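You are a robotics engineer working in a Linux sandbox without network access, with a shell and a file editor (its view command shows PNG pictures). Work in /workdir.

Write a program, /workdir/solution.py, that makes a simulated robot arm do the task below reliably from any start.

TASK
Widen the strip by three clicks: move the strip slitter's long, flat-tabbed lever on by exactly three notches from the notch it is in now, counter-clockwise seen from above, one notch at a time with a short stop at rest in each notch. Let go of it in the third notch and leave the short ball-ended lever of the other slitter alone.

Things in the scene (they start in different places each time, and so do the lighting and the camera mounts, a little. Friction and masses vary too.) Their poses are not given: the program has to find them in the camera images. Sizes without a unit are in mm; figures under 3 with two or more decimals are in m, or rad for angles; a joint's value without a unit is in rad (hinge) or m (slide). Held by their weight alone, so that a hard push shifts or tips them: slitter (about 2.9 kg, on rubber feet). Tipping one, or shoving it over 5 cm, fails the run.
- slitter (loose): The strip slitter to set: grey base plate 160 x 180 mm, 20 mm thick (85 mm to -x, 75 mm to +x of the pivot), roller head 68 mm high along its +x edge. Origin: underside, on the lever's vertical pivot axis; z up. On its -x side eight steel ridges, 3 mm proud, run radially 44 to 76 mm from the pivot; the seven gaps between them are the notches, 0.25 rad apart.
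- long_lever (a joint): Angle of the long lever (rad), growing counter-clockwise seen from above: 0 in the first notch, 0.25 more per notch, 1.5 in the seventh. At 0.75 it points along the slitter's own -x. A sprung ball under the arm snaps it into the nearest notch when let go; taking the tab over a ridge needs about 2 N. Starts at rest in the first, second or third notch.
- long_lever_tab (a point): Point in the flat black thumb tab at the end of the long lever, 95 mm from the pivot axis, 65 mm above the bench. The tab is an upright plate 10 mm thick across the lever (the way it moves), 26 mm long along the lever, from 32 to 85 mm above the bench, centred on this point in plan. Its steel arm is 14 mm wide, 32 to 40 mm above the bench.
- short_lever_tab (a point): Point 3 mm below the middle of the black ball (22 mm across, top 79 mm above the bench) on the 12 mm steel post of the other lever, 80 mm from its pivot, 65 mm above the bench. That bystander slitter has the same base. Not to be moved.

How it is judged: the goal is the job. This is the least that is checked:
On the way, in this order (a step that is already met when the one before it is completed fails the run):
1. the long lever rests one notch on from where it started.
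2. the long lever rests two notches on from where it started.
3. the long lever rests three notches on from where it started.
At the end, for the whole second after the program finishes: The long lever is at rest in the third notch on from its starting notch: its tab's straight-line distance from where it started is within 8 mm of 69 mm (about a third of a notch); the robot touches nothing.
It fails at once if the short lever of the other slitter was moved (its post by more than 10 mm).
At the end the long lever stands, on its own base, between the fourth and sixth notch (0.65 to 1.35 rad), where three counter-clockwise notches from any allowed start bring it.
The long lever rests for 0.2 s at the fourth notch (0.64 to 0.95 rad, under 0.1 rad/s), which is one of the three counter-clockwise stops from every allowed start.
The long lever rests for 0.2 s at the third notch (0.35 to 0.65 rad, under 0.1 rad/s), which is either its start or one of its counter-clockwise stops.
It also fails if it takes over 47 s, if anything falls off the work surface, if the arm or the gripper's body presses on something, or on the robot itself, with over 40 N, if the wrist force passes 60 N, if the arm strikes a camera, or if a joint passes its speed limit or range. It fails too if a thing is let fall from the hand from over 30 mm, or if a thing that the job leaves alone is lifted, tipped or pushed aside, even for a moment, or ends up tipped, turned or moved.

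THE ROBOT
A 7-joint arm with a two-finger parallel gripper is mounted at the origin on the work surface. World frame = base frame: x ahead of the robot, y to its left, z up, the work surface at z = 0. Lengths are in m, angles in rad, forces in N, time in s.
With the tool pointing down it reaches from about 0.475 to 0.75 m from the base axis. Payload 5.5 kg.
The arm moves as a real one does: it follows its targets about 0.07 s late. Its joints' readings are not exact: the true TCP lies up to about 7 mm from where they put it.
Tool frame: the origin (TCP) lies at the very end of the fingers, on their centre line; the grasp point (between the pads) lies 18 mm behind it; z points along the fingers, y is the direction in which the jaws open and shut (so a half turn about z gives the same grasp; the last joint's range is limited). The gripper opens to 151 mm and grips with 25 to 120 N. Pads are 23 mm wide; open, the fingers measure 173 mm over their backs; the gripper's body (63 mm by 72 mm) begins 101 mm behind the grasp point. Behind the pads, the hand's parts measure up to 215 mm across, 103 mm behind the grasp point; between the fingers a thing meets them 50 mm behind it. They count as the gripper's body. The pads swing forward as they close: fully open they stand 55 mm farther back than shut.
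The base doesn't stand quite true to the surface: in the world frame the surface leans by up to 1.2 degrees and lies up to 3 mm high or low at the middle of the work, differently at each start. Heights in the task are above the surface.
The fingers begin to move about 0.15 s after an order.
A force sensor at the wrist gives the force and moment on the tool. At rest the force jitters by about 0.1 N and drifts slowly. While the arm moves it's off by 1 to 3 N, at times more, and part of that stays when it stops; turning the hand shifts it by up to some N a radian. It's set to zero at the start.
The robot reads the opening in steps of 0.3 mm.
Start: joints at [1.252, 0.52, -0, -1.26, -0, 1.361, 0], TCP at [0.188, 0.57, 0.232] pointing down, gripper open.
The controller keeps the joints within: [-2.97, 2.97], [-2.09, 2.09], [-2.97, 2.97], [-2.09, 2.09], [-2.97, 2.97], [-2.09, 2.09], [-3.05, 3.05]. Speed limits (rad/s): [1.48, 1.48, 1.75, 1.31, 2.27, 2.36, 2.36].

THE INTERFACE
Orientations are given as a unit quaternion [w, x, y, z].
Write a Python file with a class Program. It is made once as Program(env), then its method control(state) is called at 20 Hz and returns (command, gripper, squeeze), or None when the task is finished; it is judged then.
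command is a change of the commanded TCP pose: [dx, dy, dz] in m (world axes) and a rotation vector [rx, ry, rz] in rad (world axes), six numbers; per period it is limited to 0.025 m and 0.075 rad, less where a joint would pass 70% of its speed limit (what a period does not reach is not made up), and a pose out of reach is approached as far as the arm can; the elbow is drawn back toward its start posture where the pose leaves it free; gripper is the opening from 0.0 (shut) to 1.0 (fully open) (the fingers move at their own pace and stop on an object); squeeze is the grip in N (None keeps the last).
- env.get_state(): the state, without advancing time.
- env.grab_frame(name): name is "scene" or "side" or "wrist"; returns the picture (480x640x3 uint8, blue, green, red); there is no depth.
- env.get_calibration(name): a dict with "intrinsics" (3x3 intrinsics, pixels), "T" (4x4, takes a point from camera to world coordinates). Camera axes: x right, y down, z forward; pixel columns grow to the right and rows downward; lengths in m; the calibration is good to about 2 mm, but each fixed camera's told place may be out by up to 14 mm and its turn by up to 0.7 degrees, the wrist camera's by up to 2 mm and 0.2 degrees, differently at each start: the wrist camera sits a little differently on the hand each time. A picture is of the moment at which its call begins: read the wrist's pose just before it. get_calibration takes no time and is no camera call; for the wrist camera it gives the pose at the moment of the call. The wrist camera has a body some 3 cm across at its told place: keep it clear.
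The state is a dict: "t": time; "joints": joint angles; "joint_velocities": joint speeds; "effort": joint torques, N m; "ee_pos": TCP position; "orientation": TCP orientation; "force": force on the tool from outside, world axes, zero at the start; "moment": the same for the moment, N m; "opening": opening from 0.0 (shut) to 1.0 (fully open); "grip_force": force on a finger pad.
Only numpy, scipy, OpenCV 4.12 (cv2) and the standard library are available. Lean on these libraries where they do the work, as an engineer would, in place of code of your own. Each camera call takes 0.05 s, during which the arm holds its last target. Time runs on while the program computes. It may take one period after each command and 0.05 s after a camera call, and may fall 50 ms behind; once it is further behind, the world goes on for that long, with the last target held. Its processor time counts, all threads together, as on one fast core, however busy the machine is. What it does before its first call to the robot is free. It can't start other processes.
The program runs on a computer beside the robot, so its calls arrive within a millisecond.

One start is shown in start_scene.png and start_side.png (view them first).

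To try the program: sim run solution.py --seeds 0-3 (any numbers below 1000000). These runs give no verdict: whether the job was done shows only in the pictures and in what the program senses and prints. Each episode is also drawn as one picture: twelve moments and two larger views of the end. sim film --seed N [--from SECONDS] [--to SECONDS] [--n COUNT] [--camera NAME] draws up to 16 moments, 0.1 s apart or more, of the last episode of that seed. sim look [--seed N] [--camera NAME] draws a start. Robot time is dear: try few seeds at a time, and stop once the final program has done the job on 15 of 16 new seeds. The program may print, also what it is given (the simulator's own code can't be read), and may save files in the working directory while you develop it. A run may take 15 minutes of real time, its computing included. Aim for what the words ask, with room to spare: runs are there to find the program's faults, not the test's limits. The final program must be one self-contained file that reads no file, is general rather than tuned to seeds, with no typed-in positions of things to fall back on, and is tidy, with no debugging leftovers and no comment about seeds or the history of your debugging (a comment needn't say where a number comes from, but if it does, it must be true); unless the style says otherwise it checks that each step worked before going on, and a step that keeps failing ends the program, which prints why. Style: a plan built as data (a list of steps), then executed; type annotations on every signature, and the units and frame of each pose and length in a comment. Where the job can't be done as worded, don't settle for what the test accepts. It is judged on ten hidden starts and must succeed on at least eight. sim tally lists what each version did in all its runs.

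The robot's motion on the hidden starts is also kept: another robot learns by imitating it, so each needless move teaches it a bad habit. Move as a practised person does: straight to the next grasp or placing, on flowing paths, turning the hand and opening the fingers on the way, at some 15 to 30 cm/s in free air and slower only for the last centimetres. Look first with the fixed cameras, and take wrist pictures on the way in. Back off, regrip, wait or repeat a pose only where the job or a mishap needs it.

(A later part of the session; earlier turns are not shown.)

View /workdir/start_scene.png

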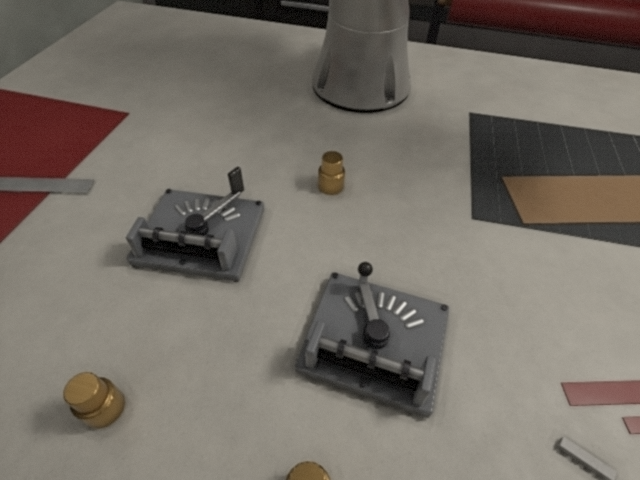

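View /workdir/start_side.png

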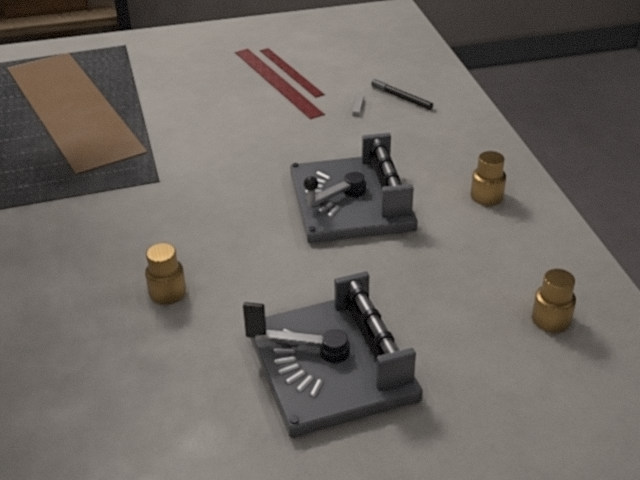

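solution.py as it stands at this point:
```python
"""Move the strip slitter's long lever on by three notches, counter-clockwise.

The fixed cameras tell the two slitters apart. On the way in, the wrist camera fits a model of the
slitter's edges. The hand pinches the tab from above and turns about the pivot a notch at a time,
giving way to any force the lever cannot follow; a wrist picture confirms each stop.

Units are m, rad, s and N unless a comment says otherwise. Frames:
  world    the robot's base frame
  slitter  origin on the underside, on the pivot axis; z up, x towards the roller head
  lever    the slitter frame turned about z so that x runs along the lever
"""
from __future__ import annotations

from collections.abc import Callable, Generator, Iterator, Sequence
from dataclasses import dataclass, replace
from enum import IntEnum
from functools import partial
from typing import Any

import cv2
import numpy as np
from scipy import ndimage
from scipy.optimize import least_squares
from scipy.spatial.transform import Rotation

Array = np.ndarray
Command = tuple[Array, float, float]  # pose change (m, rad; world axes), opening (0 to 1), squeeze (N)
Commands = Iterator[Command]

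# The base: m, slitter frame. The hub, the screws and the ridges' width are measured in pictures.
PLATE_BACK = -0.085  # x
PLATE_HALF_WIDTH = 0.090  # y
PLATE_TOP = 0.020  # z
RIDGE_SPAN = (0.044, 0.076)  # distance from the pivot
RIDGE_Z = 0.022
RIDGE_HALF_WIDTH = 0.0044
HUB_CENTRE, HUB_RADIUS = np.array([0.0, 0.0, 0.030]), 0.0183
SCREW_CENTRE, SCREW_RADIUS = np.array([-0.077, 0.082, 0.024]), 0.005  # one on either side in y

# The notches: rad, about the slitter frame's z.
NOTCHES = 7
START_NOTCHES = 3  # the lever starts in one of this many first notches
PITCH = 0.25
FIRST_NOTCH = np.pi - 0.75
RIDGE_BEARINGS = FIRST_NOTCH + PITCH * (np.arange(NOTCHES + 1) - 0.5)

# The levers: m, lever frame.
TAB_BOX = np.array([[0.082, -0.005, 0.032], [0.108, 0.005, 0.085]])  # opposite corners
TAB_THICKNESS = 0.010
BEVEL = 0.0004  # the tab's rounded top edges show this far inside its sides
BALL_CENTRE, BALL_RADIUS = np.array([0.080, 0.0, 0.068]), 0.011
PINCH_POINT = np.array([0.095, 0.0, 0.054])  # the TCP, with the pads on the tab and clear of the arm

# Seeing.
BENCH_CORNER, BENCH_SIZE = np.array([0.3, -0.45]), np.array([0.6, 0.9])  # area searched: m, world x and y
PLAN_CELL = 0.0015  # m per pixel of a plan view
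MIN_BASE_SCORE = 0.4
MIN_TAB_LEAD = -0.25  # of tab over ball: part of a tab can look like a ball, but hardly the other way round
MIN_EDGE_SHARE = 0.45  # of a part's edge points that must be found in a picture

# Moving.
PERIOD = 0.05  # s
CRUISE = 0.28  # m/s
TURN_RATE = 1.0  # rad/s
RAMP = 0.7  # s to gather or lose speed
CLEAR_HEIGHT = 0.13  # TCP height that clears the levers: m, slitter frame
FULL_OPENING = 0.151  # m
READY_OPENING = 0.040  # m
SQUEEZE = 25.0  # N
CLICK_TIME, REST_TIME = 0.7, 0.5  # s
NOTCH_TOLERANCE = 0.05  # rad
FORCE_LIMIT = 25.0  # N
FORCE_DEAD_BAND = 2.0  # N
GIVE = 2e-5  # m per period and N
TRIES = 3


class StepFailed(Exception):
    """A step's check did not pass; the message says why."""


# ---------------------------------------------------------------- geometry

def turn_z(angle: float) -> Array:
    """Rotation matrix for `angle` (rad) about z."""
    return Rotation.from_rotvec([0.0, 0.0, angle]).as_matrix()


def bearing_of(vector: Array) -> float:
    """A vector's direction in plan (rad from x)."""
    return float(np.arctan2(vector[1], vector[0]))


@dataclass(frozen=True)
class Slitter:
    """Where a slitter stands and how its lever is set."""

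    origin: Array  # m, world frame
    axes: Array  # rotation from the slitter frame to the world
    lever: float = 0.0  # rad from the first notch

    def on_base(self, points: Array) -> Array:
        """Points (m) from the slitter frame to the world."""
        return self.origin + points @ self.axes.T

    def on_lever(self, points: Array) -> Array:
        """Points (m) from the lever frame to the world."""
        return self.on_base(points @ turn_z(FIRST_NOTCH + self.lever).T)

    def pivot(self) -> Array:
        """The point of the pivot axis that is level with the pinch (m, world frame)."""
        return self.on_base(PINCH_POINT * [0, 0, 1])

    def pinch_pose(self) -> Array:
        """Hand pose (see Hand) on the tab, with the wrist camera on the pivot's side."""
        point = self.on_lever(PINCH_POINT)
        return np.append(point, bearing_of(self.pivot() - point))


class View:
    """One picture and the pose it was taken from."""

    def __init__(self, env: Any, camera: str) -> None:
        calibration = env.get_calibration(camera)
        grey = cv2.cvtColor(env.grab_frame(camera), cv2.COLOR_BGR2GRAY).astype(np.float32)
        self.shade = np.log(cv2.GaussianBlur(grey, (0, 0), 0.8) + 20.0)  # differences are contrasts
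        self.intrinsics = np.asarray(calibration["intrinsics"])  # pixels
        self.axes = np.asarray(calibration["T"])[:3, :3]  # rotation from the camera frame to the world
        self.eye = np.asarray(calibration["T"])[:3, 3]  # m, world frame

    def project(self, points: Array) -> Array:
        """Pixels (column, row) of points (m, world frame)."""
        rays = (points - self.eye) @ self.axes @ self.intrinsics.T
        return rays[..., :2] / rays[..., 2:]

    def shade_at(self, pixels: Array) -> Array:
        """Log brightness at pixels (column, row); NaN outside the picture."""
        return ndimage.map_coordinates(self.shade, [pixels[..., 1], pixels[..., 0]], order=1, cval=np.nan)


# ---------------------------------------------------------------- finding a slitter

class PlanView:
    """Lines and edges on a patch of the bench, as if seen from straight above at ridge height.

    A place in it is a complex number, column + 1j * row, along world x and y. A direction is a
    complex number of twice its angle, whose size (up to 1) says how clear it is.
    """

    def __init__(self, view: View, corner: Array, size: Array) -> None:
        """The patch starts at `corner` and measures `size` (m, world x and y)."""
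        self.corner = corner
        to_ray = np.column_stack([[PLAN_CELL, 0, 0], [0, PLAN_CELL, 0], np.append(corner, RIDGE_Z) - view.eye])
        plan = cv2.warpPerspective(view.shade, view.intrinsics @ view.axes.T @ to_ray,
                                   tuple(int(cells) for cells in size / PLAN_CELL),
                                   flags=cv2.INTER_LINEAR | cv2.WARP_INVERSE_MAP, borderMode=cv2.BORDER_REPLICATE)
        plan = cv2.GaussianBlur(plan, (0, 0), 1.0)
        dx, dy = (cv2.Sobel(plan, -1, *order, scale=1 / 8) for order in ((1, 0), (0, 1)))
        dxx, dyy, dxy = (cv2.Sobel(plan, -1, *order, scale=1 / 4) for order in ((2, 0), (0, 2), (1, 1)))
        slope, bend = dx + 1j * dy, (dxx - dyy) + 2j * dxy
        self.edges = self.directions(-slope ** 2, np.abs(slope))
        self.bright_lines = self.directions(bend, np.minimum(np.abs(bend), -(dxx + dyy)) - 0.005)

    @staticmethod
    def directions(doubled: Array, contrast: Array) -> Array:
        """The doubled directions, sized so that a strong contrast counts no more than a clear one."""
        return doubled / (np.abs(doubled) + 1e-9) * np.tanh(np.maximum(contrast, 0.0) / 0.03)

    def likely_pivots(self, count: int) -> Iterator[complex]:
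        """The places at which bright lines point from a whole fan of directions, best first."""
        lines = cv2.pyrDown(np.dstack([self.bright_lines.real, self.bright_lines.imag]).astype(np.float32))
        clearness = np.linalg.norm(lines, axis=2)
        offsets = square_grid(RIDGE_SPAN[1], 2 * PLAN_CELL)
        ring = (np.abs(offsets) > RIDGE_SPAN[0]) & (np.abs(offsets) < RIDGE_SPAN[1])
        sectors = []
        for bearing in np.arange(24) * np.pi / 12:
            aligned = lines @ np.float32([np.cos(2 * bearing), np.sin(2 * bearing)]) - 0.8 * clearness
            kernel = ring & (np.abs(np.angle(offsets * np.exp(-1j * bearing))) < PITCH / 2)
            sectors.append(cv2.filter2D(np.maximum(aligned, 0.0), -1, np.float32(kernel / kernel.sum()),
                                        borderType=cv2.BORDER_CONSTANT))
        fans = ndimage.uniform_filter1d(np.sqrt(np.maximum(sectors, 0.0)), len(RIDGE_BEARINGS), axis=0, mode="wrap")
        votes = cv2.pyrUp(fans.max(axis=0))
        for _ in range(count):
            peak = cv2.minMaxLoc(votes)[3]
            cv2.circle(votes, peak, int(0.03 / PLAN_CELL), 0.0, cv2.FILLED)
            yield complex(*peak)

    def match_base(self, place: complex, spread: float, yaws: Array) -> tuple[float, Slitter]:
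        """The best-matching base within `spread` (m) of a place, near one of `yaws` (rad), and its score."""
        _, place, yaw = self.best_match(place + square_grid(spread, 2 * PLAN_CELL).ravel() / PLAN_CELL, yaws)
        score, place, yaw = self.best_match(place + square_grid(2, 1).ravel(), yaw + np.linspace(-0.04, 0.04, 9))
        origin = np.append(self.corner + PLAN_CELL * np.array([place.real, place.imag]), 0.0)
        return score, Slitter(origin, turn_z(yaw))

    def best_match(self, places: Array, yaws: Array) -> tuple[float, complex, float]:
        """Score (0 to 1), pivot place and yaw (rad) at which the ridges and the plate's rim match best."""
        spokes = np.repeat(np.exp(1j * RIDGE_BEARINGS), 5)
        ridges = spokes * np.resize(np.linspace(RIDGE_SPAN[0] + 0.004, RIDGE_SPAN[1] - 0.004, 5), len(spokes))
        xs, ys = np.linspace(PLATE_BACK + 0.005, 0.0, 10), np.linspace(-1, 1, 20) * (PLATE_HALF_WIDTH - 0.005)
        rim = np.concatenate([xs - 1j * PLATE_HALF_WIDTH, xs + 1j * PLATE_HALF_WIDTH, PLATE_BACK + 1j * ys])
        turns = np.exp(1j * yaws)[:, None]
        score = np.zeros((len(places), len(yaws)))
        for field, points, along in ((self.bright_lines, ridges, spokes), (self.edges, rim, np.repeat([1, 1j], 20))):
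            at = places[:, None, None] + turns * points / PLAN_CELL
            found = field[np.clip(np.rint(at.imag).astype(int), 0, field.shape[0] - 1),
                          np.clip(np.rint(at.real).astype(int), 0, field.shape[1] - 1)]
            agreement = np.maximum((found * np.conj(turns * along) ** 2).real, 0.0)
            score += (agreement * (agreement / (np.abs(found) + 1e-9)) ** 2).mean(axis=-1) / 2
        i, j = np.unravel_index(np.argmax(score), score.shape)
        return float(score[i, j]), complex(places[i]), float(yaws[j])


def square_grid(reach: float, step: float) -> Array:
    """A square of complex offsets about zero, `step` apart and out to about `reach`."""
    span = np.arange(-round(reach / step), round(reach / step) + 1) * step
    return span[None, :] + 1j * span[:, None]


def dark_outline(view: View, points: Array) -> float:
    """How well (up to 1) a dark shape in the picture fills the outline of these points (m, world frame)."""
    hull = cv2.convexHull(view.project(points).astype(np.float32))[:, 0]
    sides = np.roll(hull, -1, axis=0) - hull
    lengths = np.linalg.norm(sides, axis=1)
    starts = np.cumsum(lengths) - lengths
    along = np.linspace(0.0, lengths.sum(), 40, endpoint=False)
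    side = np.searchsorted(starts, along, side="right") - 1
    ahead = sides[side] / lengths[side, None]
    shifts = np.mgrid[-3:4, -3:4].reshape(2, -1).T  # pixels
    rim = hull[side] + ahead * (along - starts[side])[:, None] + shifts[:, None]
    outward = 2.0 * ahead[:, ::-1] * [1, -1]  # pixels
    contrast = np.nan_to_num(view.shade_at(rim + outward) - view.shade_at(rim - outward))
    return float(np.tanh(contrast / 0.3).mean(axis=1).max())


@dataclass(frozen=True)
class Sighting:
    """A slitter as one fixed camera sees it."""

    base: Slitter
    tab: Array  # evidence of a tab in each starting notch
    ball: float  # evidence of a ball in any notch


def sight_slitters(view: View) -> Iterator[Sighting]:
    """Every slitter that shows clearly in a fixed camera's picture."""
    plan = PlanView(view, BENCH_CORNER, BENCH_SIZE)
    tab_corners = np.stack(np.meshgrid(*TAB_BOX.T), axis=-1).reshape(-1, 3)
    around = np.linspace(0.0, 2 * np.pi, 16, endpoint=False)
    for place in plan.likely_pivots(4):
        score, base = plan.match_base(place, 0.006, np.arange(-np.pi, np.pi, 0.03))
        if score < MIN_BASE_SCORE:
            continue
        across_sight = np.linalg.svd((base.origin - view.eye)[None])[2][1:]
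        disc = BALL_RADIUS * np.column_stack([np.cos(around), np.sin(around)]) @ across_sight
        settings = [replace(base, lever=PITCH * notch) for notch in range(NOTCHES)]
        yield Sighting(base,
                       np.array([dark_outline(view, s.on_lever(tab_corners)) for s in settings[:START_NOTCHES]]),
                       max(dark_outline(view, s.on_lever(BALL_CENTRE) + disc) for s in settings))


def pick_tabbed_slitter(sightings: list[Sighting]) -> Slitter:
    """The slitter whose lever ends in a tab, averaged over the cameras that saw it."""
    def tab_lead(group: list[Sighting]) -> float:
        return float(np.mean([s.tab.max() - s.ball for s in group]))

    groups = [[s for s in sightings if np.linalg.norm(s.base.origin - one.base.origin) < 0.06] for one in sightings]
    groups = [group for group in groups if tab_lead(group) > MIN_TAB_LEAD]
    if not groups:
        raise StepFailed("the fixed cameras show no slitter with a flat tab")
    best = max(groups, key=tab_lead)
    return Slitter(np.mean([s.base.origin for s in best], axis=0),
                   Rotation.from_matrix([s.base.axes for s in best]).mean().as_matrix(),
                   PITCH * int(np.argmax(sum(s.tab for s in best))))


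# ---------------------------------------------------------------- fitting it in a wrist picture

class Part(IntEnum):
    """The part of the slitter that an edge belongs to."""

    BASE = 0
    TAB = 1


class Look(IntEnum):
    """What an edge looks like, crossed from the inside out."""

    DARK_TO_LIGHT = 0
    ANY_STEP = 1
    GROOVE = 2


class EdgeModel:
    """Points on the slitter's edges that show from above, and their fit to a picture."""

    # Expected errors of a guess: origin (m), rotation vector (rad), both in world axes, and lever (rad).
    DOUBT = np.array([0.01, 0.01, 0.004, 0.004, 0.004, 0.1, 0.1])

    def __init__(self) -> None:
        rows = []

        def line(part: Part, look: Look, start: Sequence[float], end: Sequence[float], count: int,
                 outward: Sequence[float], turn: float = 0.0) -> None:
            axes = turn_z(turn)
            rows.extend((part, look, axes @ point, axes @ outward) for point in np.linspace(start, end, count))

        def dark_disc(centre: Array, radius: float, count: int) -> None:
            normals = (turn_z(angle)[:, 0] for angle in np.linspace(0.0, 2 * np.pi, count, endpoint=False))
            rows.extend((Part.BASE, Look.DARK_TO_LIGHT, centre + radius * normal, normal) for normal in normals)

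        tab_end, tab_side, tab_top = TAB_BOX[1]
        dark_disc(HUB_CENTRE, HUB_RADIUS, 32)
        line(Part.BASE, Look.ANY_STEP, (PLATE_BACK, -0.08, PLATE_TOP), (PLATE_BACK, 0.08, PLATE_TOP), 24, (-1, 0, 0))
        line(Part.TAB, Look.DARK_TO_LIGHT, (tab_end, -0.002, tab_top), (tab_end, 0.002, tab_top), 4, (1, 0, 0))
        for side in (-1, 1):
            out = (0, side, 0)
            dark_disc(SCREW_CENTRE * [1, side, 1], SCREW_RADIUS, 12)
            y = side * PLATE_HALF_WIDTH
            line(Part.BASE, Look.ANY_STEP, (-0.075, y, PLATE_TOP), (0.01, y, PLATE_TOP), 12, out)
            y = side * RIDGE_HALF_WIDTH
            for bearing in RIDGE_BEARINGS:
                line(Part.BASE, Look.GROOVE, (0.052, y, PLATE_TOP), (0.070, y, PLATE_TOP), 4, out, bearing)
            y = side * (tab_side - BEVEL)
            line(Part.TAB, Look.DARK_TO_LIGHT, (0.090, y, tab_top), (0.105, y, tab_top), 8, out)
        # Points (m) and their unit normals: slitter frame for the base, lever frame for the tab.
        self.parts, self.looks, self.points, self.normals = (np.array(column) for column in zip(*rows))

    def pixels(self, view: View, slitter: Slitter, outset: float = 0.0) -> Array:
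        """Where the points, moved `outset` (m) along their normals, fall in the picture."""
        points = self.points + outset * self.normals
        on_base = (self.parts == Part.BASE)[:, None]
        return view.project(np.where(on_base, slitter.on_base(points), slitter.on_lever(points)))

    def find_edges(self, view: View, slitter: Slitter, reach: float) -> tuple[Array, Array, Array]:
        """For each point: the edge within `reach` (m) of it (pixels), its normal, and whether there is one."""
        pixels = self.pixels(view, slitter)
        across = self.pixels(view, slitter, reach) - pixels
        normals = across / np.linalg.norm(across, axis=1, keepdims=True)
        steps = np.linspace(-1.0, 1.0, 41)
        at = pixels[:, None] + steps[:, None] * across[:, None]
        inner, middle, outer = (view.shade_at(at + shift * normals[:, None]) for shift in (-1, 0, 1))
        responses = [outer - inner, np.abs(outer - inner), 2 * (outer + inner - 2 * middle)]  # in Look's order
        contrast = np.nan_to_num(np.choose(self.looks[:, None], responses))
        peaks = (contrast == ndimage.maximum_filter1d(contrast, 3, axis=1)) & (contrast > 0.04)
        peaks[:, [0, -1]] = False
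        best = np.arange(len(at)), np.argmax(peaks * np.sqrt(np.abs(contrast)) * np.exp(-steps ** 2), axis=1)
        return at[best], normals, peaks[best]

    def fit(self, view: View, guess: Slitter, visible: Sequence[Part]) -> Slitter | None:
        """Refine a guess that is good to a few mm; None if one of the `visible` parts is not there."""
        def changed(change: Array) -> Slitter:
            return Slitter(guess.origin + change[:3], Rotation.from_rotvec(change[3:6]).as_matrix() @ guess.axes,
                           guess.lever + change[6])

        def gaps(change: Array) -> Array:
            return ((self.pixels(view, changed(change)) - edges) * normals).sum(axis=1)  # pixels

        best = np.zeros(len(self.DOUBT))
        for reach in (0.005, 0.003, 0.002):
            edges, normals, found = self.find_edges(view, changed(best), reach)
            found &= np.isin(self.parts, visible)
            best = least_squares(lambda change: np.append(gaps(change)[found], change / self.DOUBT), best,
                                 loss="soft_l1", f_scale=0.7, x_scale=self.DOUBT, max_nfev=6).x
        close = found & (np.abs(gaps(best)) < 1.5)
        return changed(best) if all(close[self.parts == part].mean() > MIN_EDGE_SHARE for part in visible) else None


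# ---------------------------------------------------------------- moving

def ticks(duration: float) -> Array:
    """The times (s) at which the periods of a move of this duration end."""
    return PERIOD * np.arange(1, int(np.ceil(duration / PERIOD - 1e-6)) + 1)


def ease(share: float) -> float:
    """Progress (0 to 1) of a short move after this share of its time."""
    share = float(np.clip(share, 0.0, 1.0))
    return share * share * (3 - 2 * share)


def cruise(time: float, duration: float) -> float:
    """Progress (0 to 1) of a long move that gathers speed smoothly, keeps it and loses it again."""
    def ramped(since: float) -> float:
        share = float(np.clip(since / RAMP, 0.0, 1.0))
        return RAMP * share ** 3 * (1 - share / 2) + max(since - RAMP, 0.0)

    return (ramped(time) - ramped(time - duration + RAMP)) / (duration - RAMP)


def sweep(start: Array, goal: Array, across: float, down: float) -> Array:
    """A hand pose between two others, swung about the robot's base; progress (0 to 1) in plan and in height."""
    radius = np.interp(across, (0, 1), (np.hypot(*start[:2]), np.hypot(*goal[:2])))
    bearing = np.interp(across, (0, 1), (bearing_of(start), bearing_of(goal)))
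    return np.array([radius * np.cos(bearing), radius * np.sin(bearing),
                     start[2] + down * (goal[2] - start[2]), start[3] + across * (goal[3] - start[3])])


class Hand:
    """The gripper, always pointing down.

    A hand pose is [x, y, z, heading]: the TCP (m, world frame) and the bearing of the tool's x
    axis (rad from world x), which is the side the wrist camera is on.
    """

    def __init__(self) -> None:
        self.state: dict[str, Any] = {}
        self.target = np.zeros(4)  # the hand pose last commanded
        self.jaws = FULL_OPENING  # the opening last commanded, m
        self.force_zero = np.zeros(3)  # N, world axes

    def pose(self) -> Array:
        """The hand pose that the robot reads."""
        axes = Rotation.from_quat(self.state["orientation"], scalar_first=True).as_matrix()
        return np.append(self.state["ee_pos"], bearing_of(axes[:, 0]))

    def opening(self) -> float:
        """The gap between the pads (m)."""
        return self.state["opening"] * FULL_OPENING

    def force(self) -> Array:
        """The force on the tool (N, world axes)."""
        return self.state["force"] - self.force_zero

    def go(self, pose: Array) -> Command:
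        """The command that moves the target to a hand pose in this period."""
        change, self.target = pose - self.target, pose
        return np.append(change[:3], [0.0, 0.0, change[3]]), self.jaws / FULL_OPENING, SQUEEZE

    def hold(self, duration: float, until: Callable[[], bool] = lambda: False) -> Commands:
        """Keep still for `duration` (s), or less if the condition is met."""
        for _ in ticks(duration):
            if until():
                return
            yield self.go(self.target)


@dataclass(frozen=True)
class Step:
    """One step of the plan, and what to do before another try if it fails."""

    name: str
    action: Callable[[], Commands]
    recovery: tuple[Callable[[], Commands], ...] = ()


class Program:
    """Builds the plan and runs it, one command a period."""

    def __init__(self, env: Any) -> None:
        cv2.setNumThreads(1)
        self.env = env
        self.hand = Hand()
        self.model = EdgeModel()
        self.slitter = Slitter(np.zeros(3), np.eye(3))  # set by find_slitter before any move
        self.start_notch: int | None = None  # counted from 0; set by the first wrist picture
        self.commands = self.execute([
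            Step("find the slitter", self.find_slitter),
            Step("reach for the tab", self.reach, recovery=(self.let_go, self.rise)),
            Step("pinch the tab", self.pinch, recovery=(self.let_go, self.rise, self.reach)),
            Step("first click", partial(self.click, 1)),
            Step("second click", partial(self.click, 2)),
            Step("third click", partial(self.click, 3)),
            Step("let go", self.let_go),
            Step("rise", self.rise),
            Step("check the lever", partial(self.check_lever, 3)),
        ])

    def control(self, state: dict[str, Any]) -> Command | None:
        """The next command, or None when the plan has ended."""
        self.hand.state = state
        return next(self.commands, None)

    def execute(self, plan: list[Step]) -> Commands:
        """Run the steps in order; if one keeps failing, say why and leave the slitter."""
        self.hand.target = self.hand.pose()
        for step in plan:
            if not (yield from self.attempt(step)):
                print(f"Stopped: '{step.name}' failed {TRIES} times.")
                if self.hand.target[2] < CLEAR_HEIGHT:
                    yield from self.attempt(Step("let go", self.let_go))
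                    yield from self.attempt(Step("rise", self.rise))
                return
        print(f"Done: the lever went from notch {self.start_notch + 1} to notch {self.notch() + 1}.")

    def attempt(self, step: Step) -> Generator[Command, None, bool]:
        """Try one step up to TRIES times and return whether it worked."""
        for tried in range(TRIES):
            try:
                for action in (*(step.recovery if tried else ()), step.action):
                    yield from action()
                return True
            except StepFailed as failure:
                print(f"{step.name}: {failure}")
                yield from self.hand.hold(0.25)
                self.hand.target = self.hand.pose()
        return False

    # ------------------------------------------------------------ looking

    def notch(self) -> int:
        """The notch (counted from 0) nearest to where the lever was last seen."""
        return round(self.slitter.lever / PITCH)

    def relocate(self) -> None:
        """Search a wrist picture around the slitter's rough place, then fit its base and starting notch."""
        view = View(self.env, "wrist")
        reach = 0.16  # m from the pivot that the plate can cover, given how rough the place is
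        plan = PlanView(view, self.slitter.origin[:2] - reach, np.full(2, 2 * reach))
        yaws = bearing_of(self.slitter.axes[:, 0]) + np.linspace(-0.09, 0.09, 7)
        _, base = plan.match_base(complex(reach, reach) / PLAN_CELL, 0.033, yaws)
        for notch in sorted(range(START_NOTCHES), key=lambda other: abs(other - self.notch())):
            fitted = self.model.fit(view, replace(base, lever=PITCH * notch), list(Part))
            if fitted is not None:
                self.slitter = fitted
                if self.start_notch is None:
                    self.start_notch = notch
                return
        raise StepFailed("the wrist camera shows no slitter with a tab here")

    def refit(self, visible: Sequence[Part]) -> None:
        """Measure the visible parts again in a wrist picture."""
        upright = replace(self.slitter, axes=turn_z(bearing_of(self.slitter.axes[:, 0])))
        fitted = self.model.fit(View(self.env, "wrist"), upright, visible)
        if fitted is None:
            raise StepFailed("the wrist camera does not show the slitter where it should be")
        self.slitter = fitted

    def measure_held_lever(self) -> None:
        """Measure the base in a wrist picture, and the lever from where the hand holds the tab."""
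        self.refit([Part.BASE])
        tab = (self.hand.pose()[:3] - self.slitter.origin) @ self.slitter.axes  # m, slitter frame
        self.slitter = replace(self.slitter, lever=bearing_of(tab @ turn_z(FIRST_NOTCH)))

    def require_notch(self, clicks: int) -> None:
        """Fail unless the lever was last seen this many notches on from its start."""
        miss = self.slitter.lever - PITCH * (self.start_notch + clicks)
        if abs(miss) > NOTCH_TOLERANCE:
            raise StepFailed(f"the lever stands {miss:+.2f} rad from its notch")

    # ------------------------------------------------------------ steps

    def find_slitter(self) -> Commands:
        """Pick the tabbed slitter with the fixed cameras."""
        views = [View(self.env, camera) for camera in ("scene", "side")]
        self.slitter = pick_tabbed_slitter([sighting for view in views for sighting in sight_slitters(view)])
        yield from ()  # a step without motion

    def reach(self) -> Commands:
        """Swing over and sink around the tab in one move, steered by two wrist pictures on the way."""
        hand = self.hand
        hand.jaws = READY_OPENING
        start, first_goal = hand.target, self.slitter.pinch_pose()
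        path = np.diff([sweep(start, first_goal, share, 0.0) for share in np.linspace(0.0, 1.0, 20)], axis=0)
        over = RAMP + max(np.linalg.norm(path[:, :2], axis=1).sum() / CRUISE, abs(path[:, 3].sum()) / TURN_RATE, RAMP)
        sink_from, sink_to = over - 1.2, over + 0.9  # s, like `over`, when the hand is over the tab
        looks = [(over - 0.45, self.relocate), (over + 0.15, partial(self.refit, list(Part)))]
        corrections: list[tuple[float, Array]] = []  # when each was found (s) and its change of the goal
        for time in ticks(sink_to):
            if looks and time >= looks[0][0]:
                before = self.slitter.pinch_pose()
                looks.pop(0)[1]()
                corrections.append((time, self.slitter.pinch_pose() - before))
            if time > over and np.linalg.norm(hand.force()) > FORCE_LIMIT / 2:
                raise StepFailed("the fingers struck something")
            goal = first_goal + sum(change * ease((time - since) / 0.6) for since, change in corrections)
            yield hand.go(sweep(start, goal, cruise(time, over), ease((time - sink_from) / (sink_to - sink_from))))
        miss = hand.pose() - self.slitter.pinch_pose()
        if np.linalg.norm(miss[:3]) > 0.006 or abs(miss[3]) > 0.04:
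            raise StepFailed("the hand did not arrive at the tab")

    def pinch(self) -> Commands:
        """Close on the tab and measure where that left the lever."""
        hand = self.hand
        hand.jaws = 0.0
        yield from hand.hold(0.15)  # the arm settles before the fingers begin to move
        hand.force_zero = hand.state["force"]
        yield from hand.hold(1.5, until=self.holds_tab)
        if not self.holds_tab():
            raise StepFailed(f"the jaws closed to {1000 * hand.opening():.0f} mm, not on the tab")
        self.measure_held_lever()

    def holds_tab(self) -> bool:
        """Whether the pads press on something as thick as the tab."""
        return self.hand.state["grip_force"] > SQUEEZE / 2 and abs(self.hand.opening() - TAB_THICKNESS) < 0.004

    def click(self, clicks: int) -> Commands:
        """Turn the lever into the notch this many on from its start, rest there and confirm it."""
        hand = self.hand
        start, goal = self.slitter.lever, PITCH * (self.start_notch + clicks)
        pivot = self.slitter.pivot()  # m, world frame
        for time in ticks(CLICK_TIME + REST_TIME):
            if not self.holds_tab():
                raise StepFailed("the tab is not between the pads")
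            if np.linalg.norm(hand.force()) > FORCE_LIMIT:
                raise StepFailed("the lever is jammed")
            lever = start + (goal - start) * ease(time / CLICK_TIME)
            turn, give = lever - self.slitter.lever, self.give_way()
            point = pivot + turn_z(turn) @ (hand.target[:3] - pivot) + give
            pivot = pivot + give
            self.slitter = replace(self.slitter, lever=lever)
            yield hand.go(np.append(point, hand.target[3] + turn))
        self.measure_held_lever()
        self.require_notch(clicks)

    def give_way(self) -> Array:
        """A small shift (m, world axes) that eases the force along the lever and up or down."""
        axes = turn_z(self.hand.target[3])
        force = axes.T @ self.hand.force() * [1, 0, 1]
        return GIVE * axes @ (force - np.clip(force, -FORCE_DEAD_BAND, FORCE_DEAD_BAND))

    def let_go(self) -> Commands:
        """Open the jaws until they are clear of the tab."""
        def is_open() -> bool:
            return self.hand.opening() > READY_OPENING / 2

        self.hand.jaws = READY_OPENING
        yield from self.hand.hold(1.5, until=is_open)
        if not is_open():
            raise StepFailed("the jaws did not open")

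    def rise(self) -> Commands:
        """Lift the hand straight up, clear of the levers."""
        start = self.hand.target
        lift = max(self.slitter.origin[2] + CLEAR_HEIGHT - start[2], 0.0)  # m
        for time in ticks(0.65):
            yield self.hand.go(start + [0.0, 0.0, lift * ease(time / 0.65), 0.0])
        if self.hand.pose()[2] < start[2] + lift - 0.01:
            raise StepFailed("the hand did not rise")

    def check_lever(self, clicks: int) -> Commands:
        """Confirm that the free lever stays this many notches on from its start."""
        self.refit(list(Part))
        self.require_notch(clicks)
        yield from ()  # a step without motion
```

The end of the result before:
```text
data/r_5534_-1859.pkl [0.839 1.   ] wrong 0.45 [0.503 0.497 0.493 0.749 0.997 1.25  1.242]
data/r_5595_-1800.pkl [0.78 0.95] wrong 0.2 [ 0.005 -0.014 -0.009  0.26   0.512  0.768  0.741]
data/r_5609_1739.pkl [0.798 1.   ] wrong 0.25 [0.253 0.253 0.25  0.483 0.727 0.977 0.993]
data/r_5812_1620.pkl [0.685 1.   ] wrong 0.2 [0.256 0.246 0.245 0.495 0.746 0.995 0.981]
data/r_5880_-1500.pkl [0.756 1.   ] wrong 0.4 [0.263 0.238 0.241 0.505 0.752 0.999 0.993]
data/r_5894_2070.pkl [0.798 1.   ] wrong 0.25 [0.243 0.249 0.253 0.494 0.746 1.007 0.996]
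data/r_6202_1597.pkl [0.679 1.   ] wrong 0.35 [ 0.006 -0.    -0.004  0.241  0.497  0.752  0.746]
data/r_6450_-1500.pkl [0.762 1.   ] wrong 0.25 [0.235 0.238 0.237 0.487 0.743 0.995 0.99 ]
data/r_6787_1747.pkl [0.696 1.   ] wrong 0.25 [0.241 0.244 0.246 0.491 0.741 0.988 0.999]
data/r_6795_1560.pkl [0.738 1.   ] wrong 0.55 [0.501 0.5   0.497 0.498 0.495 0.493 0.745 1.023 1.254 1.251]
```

```bash
cd /workdir; python3 - <<'E'
s=open('solution.py').read()
def R(a,b):
    global s
    assert a in s,a
    s=s.replace(a,b)
R("MIN_EDGE_SHARE = 0.45  # of a part's edge points that must be found in a picture\n","")
R("0.004, 0.1, 0.1])\n","0.004, 0.1, 0.1])\n    MIN_SHARE = {Part.BASE: 0.45, Part.TAB: 0.7}  # of a part's points that must lie on an edge\n")
R("""        return changed(best) if all(close[self.parts == part].mean() > MIN_EDGE_SHARE for part in visible) else None
""","""        if any(close[self.parts == part].mean() < self.MIN_SHARE[part] for part in visible):
            return None
        return changed(best)
""")
R("""to notch {self.notch() + 1}.")""","""to notch {self.notch() + 1} "
              f"and is seen at {self.slitter.lever:.3f} rad.")""")
open('solution.py','w').write(s)
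E
sim run solution.py --seeds 100-107
```

```text
seed 100: ran (9.0 s, 0.25 s of it while the program computed)
  peaks (forces smoothed over 0.04 s; joint_speed as a share of its limit): {'wrist_N': 5.74, 'joint_speed': 0.26}
  printed:
    reach for the tab: the wrist camera shows no slitter with a tab here
    reach for the tab: the wrist camera shows no slitter with a tab here
    reach for the tab: the wrist camera shows no slitter with a tab here
    Stopped: 'reach for the tab' failed 3 times.
seed 101: ran (9.37 s, 0.22 s of it while the program computed)
  peaks (forces smoothed over 0.04 s; joint_speed as a share of its limit): {'wrist_N': 6.24, 'joint_speed': 0.28}
  printed:
    reach for the tab: the wrist camera shows no slitter with a tab here
    reach for the tab: the wrist camera shows no slitter with a tab here
    reach for the tab: the wrist camera shows no slitter with a tab here
    Stopped: 'reach for the tab' failed 3 times.
seed 102: ran (9.32 s, 0.23 s of it while the program computed)
  peaks (forces smoothed over 0.04 s; joint_speed as a share of its limit): {'wrist_N': 5.23, 'joint_speed': 0.25}
  printed:
    reach for the tab: the wrist camera does not show the slitter where it should be
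    reach for the tab: the wrist camera shows no slitter with a tab here
    reach for the tab: the wrist camera shows no slitter with a tab here
    Stopped: 'reach for the tab' failed 3 times.
seed 103: ran (11.82 s, 0.22 s of it while the program computed)
  peaks (forces smoothed over 0.04 s; joint_speed as a share of its limit): {'wrist_N': 6.43, 'joint_speed': 0.29}
  printed:
    Done: the lever went from notch 2 to notch 5 and is seen at 0.989 rad.
seed 104: ran (12.22 s, 0.22 s of it while the program computed)
  peaks (forces smoothed over 0.04 s; joint_speed as a share of its limit): {'wrist_N': 7.34, 'joint_speed': 0.25}
  printed:
    reach for the tab: the wrist camera shows no slitter with a tab here
    Done: the lever went from notch 3 to notch 6 and is seen at 1.249 rad.
seed 105: ran (8.25 s, 0.2 s of it while the program computed)
  peaks (forces smoothed over 0.04 s; joint_speed as a share of its limit): {'wrist_N': 6.48, 'joint_speed': 0.25}
  printed:
    reach for the tab: the wrist camera shows no slitter with a tab here
    reach for the tab: the wrist camera shows no slitter with a tab here
    reach for the tab: the wrist camera shows no slitter with a tab here
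    Stopped: 'reach for the tab' failed 3 times.
seed 106: ran (11.72 s, 0.23 s of it while the program computed)
  peaks (forces smoothed over 0.04 s; joint_speed as a share of its limit): {'wrist_N': 7.17, 'joint_speed': 0.29}
  printed:
    Done: the lever went from notch 1 to notch 4 and is seen at 0.735 rad.
seed 107: ran (10.47 s, 0.23 s of it while the program computed)
  peaks (forces smoothed over 0.04 s; joint_speed as a share of its limit): {'wrist_N': 6.38, 'joint_speed': 0.26}
  printed:
    Done: the lever went from notch 3 to notch 6 and is seen at 1.244 rad.
seed 100 drawn, picture: /workdir/pics/film_34_100.png
seed 101 drawn, picture: /workdir/pics/film_34_101.png
seed 102 drawn, picture: /workdir/pics/film_34_102.png
seed 103 drawn, picture: /workdir/pics/film_34_103.png
seed 104 drawn, picture: /workdir/pics/film_34_104.png
seed 105 drawn, picture: /workdir/pics/film_34_105.png
seed 106 drawn, picture: /workdir/pics/film_34_106.png
seed 107 drawn, picture: /workdir/pics/film_34_107.png
8 run
```

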